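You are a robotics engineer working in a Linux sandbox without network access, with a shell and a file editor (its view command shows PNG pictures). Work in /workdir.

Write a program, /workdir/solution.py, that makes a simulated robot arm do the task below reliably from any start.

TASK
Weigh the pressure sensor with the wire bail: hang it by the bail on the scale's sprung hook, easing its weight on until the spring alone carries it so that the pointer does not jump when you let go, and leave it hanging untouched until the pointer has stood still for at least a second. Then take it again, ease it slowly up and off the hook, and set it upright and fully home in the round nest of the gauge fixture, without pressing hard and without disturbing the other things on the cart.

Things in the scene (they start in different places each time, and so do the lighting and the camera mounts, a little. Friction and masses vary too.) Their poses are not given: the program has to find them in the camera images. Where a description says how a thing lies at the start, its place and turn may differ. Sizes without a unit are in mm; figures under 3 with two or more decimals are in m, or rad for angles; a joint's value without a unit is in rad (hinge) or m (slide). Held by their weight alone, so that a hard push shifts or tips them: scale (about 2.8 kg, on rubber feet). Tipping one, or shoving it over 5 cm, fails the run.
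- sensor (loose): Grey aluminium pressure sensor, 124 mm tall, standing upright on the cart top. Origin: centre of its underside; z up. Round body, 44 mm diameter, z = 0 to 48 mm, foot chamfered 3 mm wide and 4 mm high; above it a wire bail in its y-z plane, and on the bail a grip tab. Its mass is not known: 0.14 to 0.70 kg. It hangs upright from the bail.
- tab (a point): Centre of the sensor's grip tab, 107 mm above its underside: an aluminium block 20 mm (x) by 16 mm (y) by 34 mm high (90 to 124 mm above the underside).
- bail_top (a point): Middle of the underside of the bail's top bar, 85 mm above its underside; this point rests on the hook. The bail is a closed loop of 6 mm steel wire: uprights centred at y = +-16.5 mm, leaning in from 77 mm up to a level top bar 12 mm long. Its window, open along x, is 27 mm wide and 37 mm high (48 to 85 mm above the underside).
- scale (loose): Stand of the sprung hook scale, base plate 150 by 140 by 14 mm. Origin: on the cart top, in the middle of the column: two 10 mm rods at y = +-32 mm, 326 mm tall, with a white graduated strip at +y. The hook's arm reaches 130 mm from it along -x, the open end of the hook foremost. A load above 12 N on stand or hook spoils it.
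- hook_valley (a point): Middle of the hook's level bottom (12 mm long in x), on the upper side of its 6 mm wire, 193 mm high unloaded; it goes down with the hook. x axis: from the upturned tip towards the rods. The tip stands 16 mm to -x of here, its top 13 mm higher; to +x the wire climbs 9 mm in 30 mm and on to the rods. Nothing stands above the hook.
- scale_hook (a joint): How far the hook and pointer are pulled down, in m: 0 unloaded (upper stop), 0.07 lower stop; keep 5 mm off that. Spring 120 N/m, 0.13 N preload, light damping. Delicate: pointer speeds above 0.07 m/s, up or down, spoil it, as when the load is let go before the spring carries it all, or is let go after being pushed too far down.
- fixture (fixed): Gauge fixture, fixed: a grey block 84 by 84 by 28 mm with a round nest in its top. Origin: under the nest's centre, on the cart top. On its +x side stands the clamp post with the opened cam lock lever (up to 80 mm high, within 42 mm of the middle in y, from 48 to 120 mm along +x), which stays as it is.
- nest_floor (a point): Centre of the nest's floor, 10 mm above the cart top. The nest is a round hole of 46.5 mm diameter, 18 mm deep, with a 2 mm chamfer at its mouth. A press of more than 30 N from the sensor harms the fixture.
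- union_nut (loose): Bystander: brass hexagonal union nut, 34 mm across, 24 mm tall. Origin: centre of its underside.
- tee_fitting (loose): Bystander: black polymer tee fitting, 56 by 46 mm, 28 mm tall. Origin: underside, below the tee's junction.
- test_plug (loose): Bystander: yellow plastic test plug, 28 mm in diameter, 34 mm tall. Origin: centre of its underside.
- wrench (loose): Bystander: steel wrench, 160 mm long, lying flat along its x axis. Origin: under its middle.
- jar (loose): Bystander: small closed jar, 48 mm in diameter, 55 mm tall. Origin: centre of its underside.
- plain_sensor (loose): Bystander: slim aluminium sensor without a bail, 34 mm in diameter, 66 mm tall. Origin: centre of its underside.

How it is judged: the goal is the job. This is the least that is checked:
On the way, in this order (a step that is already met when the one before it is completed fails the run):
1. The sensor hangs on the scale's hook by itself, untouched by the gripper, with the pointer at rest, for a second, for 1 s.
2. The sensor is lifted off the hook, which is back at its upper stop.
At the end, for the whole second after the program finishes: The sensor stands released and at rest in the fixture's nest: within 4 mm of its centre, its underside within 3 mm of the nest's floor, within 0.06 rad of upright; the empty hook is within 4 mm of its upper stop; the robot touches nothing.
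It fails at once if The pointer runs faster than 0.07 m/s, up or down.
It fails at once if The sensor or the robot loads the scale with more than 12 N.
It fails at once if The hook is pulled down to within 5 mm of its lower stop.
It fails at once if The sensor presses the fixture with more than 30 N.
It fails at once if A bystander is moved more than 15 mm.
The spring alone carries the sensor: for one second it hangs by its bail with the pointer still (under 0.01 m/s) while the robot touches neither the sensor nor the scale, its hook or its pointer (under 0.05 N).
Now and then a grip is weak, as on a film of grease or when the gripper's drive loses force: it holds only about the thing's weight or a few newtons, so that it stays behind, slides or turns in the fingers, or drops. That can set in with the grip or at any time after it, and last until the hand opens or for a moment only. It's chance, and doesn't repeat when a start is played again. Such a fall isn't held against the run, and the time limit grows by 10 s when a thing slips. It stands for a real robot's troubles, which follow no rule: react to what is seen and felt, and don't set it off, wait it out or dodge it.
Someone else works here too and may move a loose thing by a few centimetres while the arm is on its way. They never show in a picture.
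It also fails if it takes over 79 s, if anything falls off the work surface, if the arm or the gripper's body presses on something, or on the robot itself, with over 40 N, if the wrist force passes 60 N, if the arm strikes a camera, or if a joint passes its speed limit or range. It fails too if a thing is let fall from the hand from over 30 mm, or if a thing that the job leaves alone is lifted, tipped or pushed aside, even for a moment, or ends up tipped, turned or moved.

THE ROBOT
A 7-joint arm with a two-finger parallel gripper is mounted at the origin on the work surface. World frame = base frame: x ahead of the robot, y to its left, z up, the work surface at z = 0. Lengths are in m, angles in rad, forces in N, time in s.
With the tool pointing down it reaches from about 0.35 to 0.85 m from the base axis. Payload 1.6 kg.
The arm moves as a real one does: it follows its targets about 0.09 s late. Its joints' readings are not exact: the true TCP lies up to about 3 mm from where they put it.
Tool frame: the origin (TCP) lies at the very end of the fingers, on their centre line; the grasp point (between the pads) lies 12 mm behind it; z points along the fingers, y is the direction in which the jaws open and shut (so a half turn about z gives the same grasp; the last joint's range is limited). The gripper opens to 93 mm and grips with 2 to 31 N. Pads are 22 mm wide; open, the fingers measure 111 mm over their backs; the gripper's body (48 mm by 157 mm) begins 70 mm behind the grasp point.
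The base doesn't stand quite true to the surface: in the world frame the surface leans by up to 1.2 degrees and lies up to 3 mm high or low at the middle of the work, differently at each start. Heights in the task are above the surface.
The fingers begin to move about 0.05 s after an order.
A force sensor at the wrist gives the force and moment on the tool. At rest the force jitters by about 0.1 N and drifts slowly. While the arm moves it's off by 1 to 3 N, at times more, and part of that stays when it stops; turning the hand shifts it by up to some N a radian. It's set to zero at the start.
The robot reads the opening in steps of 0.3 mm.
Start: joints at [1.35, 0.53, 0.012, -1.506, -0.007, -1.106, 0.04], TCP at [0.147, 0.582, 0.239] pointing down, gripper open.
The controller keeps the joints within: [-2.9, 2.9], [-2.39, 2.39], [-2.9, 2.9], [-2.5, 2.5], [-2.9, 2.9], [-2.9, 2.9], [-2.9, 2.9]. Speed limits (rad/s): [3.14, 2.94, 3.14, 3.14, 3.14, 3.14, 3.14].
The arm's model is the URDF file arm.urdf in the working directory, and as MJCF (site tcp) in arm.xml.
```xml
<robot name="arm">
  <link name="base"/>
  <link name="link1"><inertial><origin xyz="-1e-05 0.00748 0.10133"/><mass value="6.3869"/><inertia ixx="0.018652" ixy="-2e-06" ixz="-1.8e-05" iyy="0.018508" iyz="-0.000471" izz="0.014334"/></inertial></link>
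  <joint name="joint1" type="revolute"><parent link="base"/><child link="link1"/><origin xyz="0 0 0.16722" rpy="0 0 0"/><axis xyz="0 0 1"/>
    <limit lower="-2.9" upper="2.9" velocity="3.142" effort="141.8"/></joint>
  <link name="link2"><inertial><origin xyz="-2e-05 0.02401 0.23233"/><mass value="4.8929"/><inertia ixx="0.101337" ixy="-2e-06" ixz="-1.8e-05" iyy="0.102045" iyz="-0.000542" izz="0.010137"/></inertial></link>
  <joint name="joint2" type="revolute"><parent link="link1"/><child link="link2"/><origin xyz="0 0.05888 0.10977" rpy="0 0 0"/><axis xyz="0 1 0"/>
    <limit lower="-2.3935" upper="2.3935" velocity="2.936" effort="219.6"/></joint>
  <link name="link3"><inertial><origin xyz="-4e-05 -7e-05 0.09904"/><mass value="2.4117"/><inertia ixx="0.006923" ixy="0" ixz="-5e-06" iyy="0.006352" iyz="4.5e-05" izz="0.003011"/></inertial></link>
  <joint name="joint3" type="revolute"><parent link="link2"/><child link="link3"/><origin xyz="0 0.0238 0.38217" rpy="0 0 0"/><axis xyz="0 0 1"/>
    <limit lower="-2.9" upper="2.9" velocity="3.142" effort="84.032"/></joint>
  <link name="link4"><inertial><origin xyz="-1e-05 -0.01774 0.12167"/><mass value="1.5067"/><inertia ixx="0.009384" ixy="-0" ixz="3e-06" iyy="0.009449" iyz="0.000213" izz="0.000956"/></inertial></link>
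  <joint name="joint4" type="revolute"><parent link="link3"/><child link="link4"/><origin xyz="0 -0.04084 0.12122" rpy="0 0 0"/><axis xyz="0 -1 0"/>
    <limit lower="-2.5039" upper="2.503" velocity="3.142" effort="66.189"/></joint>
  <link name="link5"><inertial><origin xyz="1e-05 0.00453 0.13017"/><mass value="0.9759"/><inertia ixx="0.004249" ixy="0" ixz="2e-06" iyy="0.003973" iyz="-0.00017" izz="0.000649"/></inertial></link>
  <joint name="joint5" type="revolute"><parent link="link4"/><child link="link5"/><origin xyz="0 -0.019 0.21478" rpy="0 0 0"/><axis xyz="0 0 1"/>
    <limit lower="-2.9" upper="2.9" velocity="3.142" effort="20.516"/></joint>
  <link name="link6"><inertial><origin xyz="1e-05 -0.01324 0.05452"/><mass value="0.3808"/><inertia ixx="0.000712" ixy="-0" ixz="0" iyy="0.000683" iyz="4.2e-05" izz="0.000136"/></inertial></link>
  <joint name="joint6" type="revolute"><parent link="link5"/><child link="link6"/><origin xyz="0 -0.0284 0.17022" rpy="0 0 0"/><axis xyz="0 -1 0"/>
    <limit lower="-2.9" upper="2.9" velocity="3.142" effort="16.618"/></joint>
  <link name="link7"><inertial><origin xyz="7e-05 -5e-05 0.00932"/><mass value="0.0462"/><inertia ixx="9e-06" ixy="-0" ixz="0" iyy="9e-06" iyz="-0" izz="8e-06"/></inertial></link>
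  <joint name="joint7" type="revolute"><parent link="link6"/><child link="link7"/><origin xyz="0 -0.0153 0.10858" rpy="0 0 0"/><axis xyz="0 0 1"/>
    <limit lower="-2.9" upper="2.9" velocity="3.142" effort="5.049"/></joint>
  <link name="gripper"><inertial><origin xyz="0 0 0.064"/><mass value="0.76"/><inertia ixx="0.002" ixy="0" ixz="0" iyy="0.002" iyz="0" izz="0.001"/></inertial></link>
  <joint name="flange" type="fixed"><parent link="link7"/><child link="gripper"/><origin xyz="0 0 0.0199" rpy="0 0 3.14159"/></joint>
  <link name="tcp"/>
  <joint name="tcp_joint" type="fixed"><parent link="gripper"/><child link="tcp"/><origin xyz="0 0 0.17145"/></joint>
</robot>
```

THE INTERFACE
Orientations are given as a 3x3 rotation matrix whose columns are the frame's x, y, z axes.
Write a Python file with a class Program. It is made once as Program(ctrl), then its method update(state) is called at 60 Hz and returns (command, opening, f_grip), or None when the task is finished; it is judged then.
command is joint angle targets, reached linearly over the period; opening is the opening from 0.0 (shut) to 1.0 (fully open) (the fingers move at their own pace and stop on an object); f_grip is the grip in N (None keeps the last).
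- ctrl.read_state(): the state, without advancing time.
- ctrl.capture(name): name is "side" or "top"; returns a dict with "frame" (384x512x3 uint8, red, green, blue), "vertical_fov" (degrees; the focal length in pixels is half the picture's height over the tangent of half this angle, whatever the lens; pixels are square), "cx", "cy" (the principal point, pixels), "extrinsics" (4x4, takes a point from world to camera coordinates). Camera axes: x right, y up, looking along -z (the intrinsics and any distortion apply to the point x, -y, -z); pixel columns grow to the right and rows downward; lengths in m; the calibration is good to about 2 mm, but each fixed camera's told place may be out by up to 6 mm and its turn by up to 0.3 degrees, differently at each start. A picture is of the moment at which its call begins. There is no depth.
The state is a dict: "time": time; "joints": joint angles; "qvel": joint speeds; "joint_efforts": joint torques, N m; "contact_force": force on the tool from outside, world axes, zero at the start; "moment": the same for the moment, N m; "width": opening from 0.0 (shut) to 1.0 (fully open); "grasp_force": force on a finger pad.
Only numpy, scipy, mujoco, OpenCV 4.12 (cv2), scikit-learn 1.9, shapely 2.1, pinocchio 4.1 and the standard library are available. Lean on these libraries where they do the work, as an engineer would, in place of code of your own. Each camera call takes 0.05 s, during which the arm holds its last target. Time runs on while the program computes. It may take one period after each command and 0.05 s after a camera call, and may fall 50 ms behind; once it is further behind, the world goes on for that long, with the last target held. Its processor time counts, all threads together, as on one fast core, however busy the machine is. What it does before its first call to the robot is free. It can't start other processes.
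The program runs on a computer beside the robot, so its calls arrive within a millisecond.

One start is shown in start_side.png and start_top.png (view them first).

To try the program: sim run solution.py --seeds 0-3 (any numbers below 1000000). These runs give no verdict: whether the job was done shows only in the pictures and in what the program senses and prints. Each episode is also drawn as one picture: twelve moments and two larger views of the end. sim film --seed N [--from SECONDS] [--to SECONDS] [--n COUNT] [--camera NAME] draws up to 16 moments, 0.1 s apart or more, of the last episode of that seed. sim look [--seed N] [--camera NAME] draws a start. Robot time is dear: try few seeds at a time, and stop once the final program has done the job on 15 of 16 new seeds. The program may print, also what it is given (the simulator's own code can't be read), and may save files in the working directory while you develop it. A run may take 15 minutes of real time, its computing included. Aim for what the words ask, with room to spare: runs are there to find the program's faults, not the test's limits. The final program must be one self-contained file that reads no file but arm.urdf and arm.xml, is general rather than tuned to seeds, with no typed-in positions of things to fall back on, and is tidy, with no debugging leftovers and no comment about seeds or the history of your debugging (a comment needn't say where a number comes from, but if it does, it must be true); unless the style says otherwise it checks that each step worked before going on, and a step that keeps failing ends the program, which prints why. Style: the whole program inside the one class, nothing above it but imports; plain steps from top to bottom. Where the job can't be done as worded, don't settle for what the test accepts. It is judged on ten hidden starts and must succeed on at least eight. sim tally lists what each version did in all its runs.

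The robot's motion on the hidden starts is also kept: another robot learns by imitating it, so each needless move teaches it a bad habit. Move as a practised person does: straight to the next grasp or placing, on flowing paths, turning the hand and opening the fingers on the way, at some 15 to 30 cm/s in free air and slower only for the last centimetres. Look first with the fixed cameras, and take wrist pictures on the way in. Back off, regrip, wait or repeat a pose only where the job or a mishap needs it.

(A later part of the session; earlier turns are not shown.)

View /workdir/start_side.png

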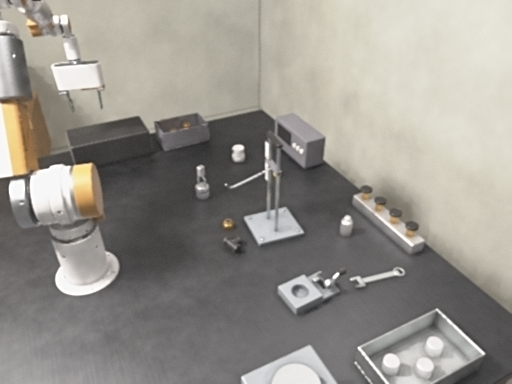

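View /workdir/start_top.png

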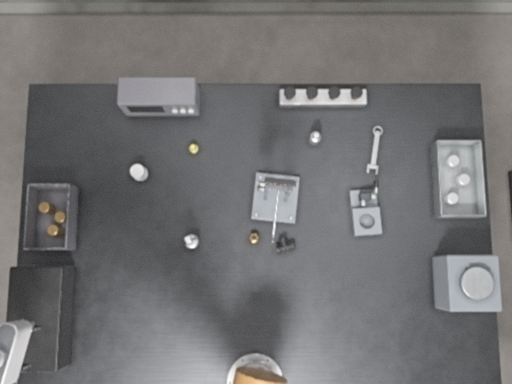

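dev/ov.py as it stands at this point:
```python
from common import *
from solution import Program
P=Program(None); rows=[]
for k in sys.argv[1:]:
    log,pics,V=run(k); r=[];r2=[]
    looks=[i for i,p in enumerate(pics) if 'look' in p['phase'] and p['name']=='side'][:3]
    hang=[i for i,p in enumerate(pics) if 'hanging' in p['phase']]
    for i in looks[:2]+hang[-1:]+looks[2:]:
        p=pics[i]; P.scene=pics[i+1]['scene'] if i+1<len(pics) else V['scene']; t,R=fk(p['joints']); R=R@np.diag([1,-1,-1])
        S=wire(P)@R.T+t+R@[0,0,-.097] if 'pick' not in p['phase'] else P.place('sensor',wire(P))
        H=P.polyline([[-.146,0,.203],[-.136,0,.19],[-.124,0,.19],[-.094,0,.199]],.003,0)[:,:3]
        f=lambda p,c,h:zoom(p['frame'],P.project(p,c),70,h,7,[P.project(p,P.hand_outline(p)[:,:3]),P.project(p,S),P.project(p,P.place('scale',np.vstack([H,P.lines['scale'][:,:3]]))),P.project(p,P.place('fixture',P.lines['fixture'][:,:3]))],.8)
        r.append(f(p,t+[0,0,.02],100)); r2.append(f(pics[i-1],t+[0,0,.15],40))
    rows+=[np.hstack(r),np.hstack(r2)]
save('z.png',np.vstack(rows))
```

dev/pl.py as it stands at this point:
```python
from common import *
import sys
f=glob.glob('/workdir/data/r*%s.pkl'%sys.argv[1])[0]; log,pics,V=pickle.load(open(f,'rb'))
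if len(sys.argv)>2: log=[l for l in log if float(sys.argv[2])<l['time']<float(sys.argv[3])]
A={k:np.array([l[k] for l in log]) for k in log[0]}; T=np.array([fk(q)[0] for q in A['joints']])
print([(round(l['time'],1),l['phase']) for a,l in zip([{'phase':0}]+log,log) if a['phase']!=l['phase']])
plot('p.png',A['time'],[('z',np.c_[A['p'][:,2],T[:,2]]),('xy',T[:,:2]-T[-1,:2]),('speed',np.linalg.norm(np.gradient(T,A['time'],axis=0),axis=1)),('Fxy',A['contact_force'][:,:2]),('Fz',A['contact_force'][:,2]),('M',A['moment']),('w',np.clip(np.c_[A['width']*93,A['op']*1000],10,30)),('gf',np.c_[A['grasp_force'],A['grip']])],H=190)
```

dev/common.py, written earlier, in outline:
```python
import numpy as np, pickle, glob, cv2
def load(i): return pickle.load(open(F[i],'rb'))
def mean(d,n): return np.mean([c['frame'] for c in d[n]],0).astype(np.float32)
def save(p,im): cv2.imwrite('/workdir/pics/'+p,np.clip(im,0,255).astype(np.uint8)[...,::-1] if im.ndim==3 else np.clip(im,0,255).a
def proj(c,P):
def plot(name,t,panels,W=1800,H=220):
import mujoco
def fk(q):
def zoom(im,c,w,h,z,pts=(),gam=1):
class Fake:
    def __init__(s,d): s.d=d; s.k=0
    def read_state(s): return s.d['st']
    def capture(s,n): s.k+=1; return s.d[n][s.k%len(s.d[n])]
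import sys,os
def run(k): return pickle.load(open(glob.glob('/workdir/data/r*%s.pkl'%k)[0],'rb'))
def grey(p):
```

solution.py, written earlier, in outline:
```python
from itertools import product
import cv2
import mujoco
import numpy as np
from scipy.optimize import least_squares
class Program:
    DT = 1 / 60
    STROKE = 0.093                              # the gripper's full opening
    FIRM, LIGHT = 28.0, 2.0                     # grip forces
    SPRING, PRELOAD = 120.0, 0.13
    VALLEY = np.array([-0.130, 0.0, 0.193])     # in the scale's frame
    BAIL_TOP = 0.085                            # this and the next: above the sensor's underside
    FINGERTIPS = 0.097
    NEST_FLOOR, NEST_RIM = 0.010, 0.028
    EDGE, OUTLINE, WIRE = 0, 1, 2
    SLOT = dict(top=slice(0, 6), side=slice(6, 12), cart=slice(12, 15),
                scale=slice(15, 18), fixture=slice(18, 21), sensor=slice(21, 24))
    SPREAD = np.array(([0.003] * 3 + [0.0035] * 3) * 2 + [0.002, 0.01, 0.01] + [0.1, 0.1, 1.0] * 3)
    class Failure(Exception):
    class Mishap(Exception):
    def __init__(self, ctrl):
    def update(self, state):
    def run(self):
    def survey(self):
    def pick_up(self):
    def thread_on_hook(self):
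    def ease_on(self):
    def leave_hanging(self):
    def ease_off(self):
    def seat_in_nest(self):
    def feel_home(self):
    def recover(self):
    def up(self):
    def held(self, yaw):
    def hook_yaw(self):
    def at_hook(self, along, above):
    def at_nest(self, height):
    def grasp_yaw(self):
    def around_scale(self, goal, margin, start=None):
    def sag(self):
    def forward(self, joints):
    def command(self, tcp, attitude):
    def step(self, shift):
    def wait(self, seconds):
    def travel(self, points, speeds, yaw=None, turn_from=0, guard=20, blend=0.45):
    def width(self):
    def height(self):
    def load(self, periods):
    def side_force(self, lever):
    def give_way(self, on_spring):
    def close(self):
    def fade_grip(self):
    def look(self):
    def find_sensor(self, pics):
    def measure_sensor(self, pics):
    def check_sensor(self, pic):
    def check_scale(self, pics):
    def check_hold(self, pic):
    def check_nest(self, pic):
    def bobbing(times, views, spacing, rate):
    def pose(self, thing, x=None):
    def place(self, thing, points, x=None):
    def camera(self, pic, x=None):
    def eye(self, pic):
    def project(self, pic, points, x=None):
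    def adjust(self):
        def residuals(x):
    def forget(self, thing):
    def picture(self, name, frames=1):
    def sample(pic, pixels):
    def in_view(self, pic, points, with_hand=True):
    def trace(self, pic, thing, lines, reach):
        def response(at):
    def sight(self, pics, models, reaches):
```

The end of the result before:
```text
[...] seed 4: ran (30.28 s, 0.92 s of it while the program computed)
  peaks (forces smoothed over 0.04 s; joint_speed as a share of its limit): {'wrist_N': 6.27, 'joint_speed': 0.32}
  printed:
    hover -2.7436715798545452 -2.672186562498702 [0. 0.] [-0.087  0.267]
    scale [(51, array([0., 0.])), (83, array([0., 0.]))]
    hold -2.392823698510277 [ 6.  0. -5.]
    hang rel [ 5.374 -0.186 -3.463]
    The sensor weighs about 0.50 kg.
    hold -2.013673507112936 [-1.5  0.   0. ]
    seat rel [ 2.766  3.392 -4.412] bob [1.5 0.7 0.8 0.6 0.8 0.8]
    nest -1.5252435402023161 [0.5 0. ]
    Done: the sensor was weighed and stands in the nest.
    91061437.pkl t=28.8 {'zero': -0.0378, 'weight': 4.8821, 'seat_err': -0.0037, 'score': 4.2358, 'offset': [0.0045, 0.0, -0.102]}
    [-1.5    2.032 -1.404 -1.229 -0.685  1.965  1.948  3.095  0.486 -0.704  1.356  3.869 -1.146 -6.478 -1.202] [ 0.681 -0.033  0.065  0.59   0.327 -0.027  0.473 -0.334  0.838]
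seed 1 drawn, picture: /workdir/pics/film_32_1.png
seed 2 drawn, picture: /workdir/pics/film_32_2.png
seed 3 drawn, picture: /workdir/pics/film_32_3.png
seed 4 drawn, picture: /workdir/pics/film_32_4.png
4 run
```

```bash
cd /workdir/dev; python ov.py 91061437 14044036; python pl.py 91061437 4 29; python - <<'E'
from common import *
for k,t in(('67122671',4.5),('35455833',4.2)):
    log,pics,V=run(k)
    for l in log[::15]:
        if l['time']>3.2: print(k,round(l['time'],2),fk(l['joints'])[0]-np.r_[V['scene'][21:23],0])
E
```

View /workdir/pics/z.png

View /workdir/pics/p.png

```text
[(4.0, 'pick_up/travel'), (5.1, 'pick_up/look'), (5.1, 'pick_up/travel'), (6.2, 'pick_up/close'), (7.0, 'thread_on_hook/travel'), (9.4, 'thread_on_hook/look'), (9.4, 'thread_on_hook/travel'), (11.4, 'ease_on/step'), (14.4, 'ease_on/fade_grip'), (15.6, 'leave_hanging/wait'), (15.8, 'leave_hanging'), (17.5, 'ease_off/close'), (18.3, 'ease_off/step'), (20.1, 'seat_in_nest/travel'), (23.7, 'seat_in_nest/look'), (23.8, 'seat_in_nest/travel'), (24.4, 'seat_in_nest/feel_home'), (27.7, 'seat_in_nest/wait'), (27.9, 'seat_in_nest/travel'), (28.8, 'seat_in_nest/look')]
67122671 3.41 [-0.112  0.283  0.223]
67122671 3.66 [-0.086  0.219  0.221]
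67122671 3.91 [-0.059  0.154  0.219]
67122671 4.16 [-0.033  0.089  0.217]
67122671 4.41 [-0.009  0.033  0.207]
67122671 4.66 [-0.002  0.012  0.17 ]
67122671 4.91 [0.003 0.001 0.145]
35455833 3.27 [-0.189  0.404  0.241]
35455833 3.52 [-0.16   0.34   0.241]
35455833 3.77 [-0.13   0.277  0.237]
35455833 4.02 [-0.099  0.215  0.231]
35455833 4.27 [-0.068  0.153  0.226]
35455833 4.52 [-0.037  0.09   0.22 ]
35455833 4.77 [-0.01   0.038  0.206]
35455833 5.02 [-0.001  0.018  0.168]
35455833 5.27 [0.004 0.008 0.147]
```

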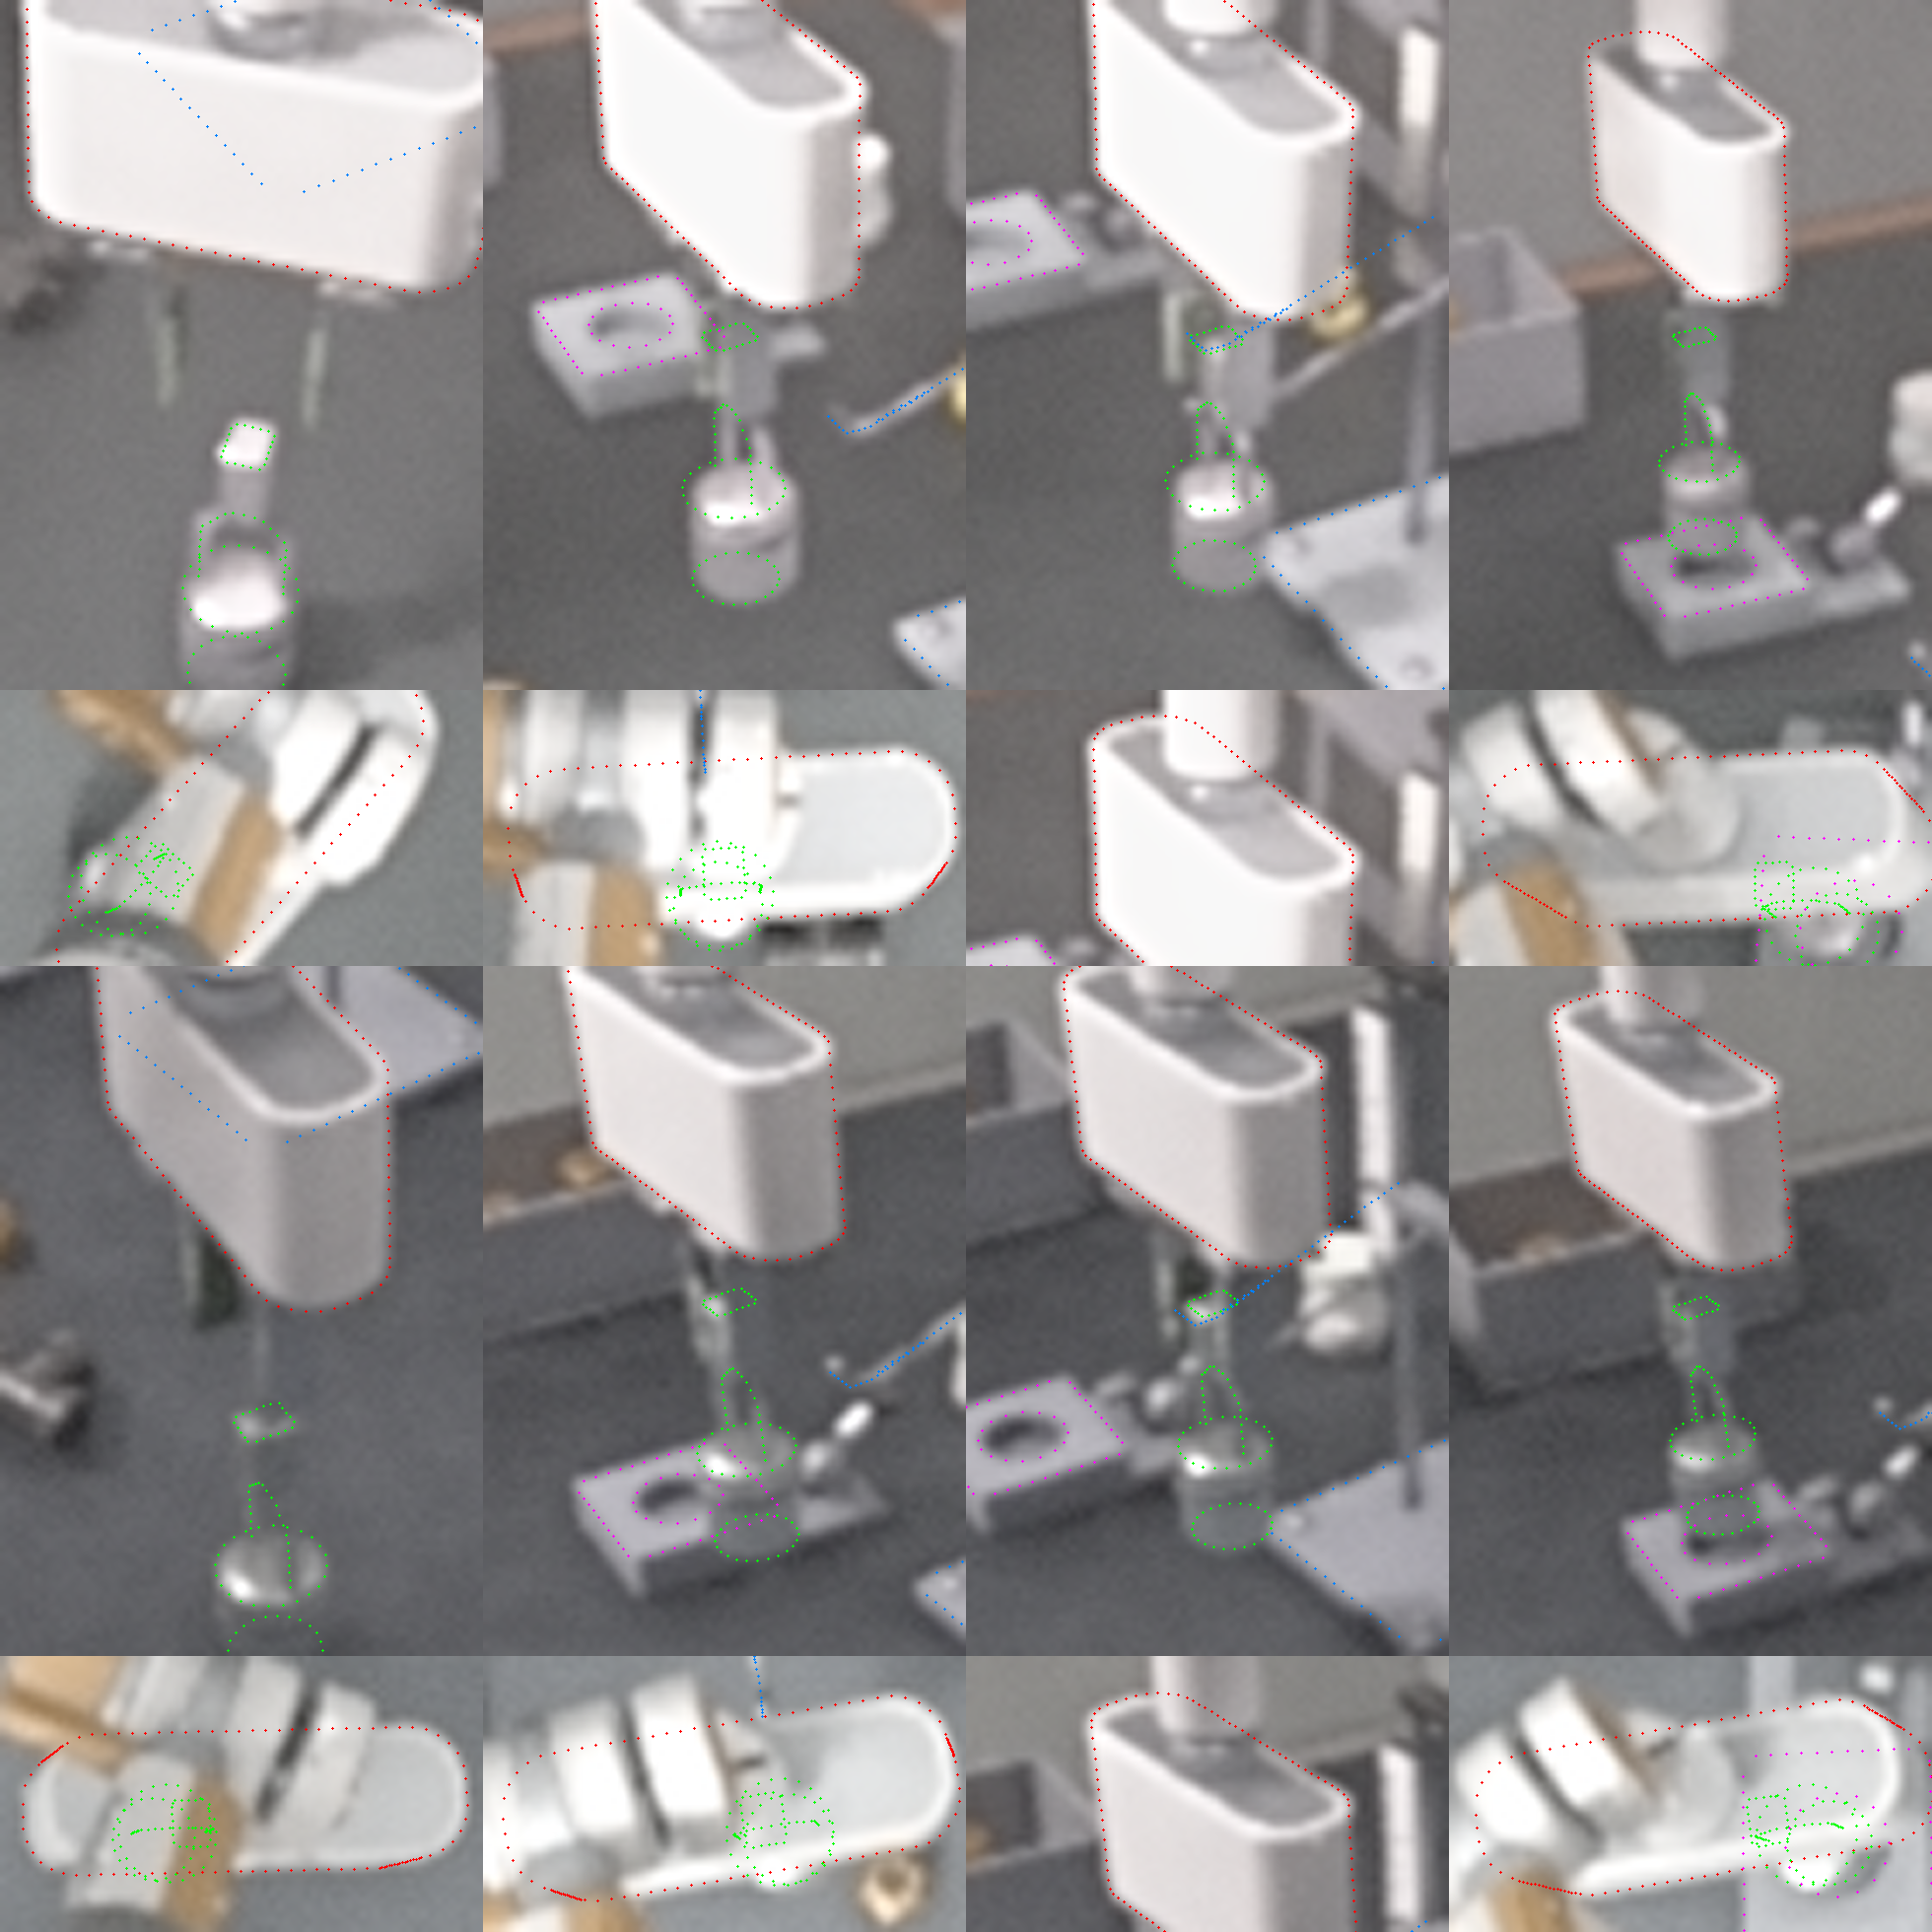

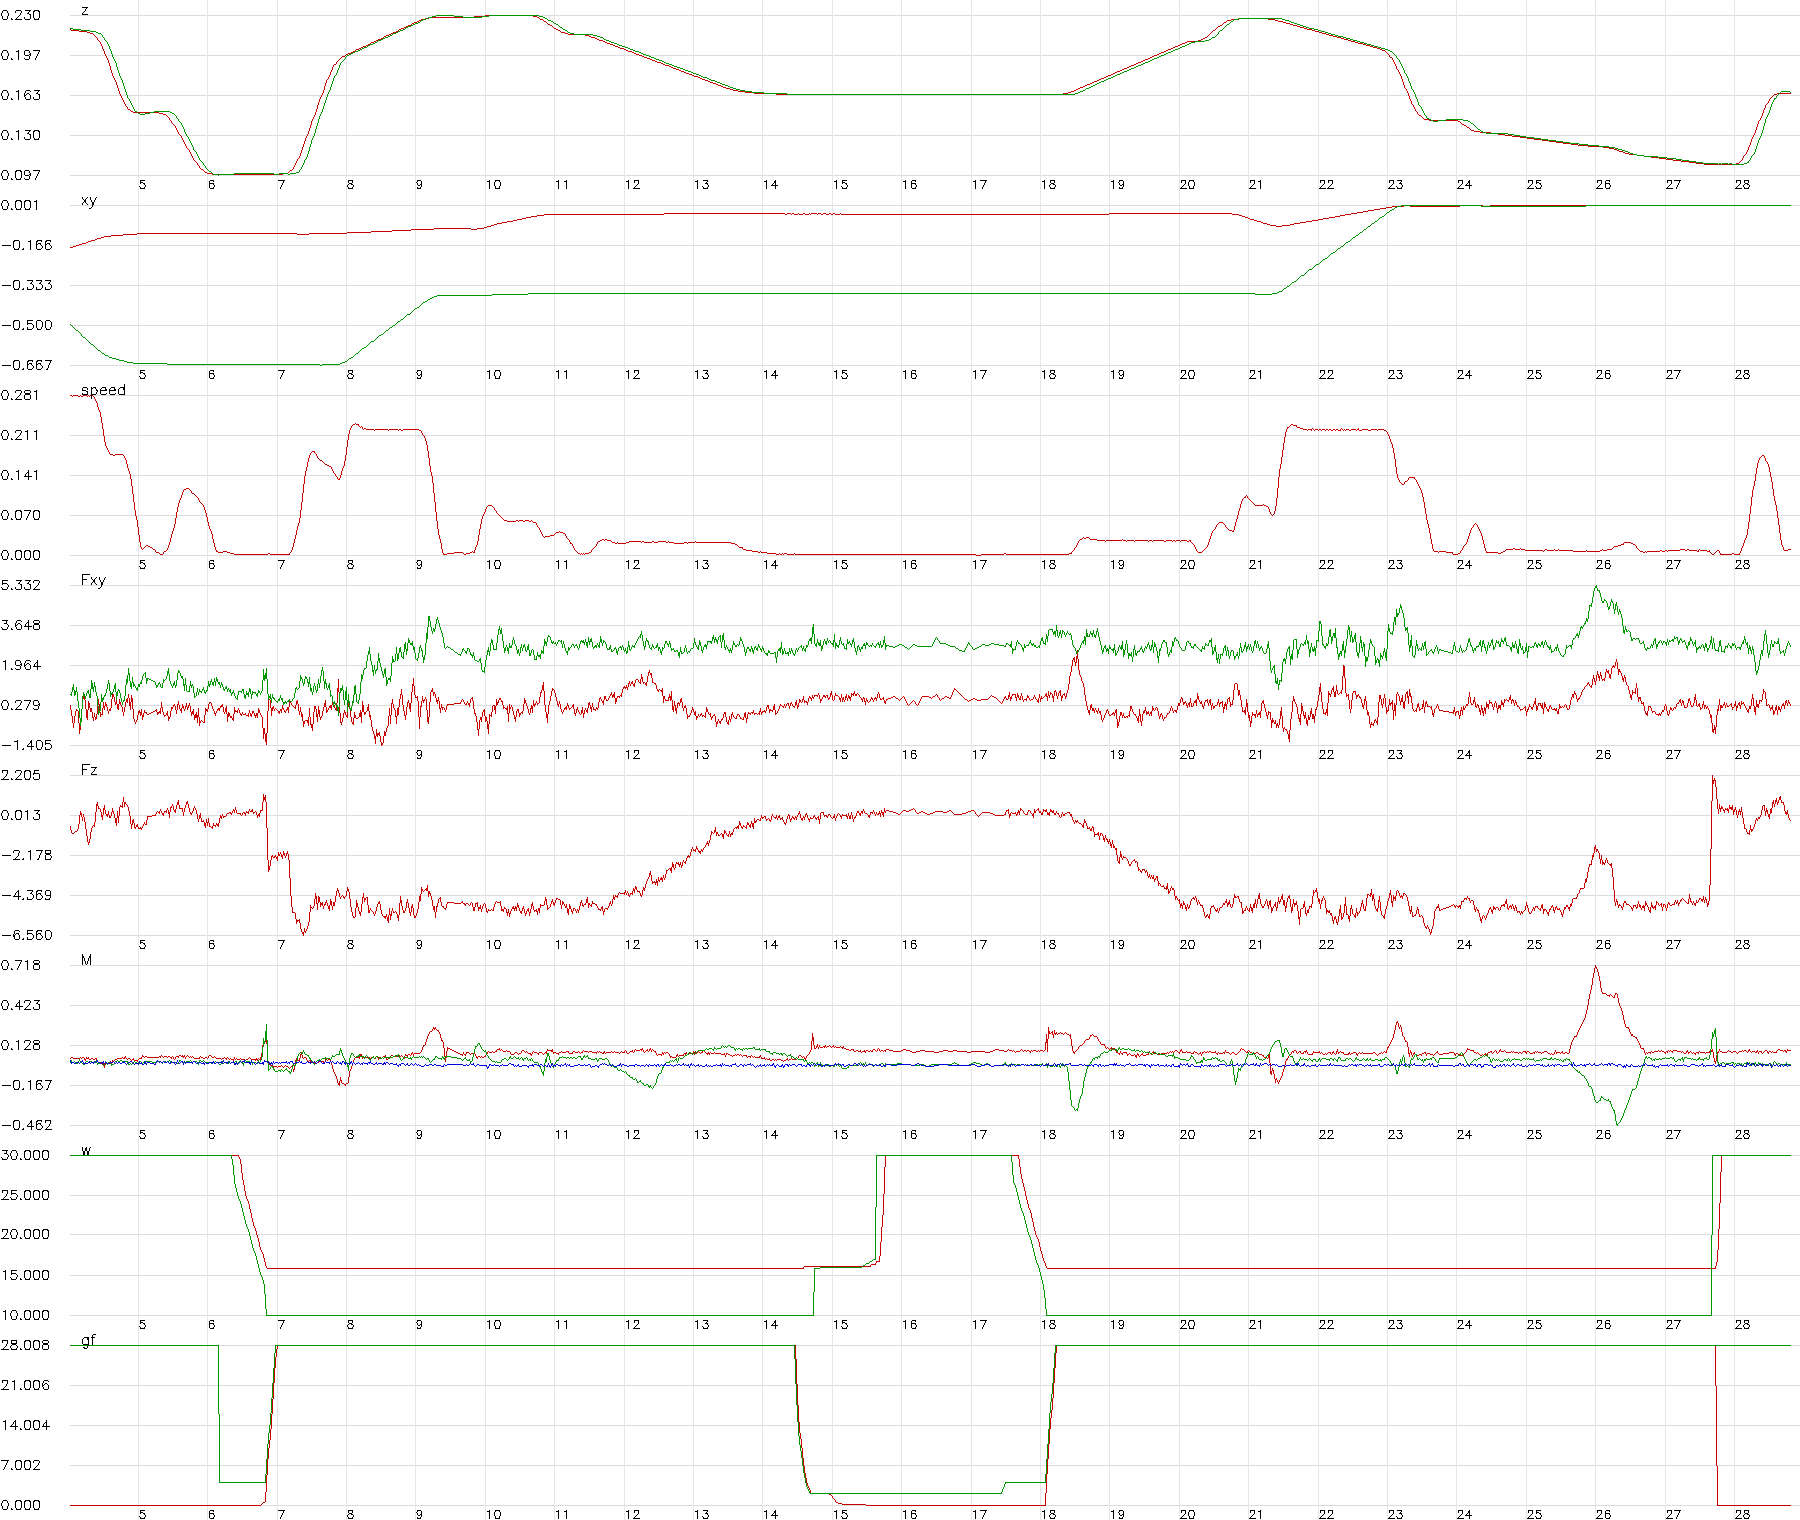

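```bash
cd /workdir/dev; cat > t7.py <<'E'
from common import *
from solution import Program
from scipy.optimize import least_squares
from scipy.sparse import lil_matrix
def body(P,a,b,r,z0,z1,a1=None,b1=None):
    c=P.ring(r,0)@P.turn(np.pi/24).T
    return np.vstack([c+np.sign(c)*[a-r,b-r,0]-[0,0,z0],c+np.sign(c)*[(a1 or a)-r,(b1 or b)-r,0]-[0,0,z1]])
R=[]
for f in sorted(glob.glob('data/r*.pkl'))+sorted(glob.glob('data/e*.pkl')):
    D=pickle.load(open(f,'rb')); P=Program(None)
    if len(D)==2:
        L=[]
        for d in D[1]: P.ctrl=Fake(d); L+=[P.picture(n) for n in('top','side')]
        P.ctrl=Fake(D[1][0]); P.survey(); P.forget('sensor'); P.sight(L[6:8],[None],[5,1]);P.forget(None); hand=L[1:]
    else:
        log,pics,V=D; pics=[grey(p) for p in pics]; P.scene=V['scene'].copy(); hand=[pics[1]]+[p for p in pics if 'look' in p['phase']]+[p for p in pics if 'hanging' in p['phase']][-1:]
        if len(hand)<5: continue
        P.sightings=[P.trace(p,t,P.lines[t],1.5) for p in pics[:2] for t in('scale','fixture')]
    new=P.sight(hand,[None],[2,1,.5]); R.append((P,new))
    print(f[-12:],[(s['pic']['name'][0],len(s['pixels']),np.linalg.lstsq(s['normals'],np.sum((s['pixels']-P.project(s['pic'],s['points']))*s['normals'],1),rcond=.1)[0].round(1).tolist()) for s in new])
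# shared parameters
def hres(P,s,x,B,G):
    pic=s['pic']; t,Rr=s['fk']; c=pr(P,pic,B@Rr.T+t,x,G)
    return (c@s['normals'].T).min(0)-np.sum(s['pixels']*s['normals'],1)
def pr(P,pic,pts,x,G):
    c=np.array([pic['cx'],pic['cy']]); d=P.project(pic,pts,x)-c; k=0 if pic['name']=='top' else 2
    return c+d*(1+G[k]+G[k+1]*np.sum(d*d,1,keepdims=True)/pic['focal']**2)
def res(v):
    sh=v[:7];G=v[7:11];B=body(R[0][0],*sh);out=[G/[.02,.1,.02,.1]]
    for i,(P,new) in enumerate(R):
        x=v[11+30*i:11+30*i+24]; dq=v[11+30*i+24:41+30*i]; out+=[x[:15]/P.SPREAD[:15],dq/.002,x[21:]-P.scene[21:]]
        for s in P.sightings:
            if s['thing'] is None:
                s['fk']=fk(s['pic']['joints']+np.r_[dq,0]); m=hres(P,s,x,B,G)/.3
            else: m=np.sum((pr(P,s['pic'],P.place(s['thing'],s['points'],x),x,G)-s['pixels'])*s['normals'],1)/.3
            out.append(s['weight']*m/(1+(m/1.5)**2)**.25)
    return np.concatenate(out)
v=np.r_[.0245,.079,.0205,.0855,.1675,.0245,.079,np.zeros(4),np.concatenate([np.r_[P.scene,np.zeros(6)] for P,_ in R])]
print(np.sum(res(v)**2)); o=least_squares(res,v,x_scale=.003,max_nfev=12); print(2*o.cost)
sd=np.sqrt(np.diag(np.linalg.inv(o.jac.T@o.jac))); print(o.x[:11]*1000,sd[:11]*1000)
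for i in range(len(R)): print((o.x[11+30*i:11+30*i+15]*1000).round(1),(o.x[11+30*i+24:41+30*i]*1000).round(1))
E
OMP_NUM_THREADS=1 python t7.py
```

```text
21757917.pkl [('s', 101, [0.2, -0.0]), ('t', 42, [0.1, 0.2]), ('s', 94, [-0.2, -0.1]), ('t', 47, [-0.5, -0.6]), ('s', 80, [0.1, -0.1]), ('t', 78, [-0.2, 0.1]), ('s', 83, [-0.1, 0.0]), ('t', 70, [0.4, 0.1]), ('s', 81, [-0.2, 0.0]), ('s', 83, [-0.0, -0.4])]
60835960.pkl [('s', 68, [0.0, -0.2]), ('t', 54, [0.4, -0.0]), ('s', 87, [-0.0, -0.4]), ('t', 52, [-0.3, -0.1]), ('s', 84, [-0.0, 0.0]), ('t', 58, [-0.1, 0.1]), ('s', 84, [0.1, 0.1]), ('s', 84, [-0.1, -0.0])]
91061437.pkl [('s', 94, [-0.2, -0.1]), ('s', 93, [0.1, -0.2]), ('t', 45, [0.2, 0.1]), ('s', 80, [-0.1, 0.2]), ('t', 55, [-0.3, -0.1]), ('s', 86, [-0.0, -0.1]), ('t', 58, [-0.4, 0.0]), ('s', 88, [-0.1, -0.1]), ('s', 89, [-0.1, 0.0])]
14044036.pkl [('s', 68, [0.1, -0.2]), ('t', 54, [0.4, 0.0]), ('s', 87, [-0.0, -0.4]), ('t', 52, [-0.2, -0.1]), ('s', 84, [-0.1, 0.1]), ('t', 52, [-0.3, 0.1]), ('s', 86, [0.0, 0.1]), ('t', 49, [-0.4, -0.0]), ('s', 84, [-0.0, -0.0]), ('s', 84, [-0.1, -0.2])]
17539615.pkl [('s', 101, [0.2, -0.1]), ('t', 54, [-0.4, 0.0]), ('s', 93, [-0.1, 0.0]), ('t', 59, [-0.2, -0.0]), ('s', 92, [-0.1, 0.0]), ('t', 51, [0.2, -0.3]), ('s', 90, [0.1, 0.0]), ('t', 42, [0.2, 0.2]), ('s', 55, [0.0, -0.5])]
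85474447.pkl [('s', 70, [0.0, -0.2]), ('t', 59, [-0.2, 0.0]), ('s', 85, [-0.2, -0.1]), ('t', 58, [-0.2, 0.1]), ('s', 92, [-0.1, -0.1]), ('t', 47, [0.2, 0.0]), ('s', 89, [0.0, 0.1]), ('t', 42, [0.1, -0.2]), ('s', 74, [0.2, -0.7])]
852.4213289668216
689.4072979985378
[ 23.691  77.557  21.242  89.872 172.436  24.888  78.949   4.888 -52.757   3.147  -1.232] [ 0.163  0.277  0.468  0.908  0.911  0.126  0.216  1.823 24.899  1.454  2.527]
[ 1.7  1.  -1.  -1.   3.   3.6  1.1  3.  -2.6  2.4 -1.3 -1.9  1.  -1.5  8.5] [ 1.1  0.4  1.1 -1.7 -3.6 -0.4]
[-1.7  3.9  1.2 -4.6 -1.6 -2.2 -2.6 -0.7 -1.9  1.9 -0.3 -1.6 -2.2 -7.4  3.3] [ 1.3 -1.   1.2 -1.3 -0.3 -0.3]
[-0.8  0.2 -1.2 -0.6 -2.   0.3  0.3  3.6  1.2  1.1 -0.9  0.9  0.2  5.3  6. ] [ 1.2 -1.5  0.2 -2.1 -2.1 -1.1]
[-1.8  4.1  1.3 -4.5 -1.4 -1.9 -2.3 -0.6 -1.9  1.9 -0.6 -1.7 -2.1 -7.5  3.2] [ 1.3 -1.   1.1 -1.3 -0.4 -0.4]
[ 1.2  1.5 -0.7 -0.6  3.8  0.9  0.7  2.5 -2.2  1.3 -1.3 -1.2  1.7 -2.   8.9] [ 0.7  0.2  0.7 -0.4 -1.1  0.5]
[-1.5  4.4  1.7 -4.3 -1.9 -0.4 -1.4 -0.7 -1.6  1.7 -1.9 -2.3 -1.8 -8.3  2.8] [ 1.4 -1.7  1.1 -1.3 -1.2 -0.4]
```

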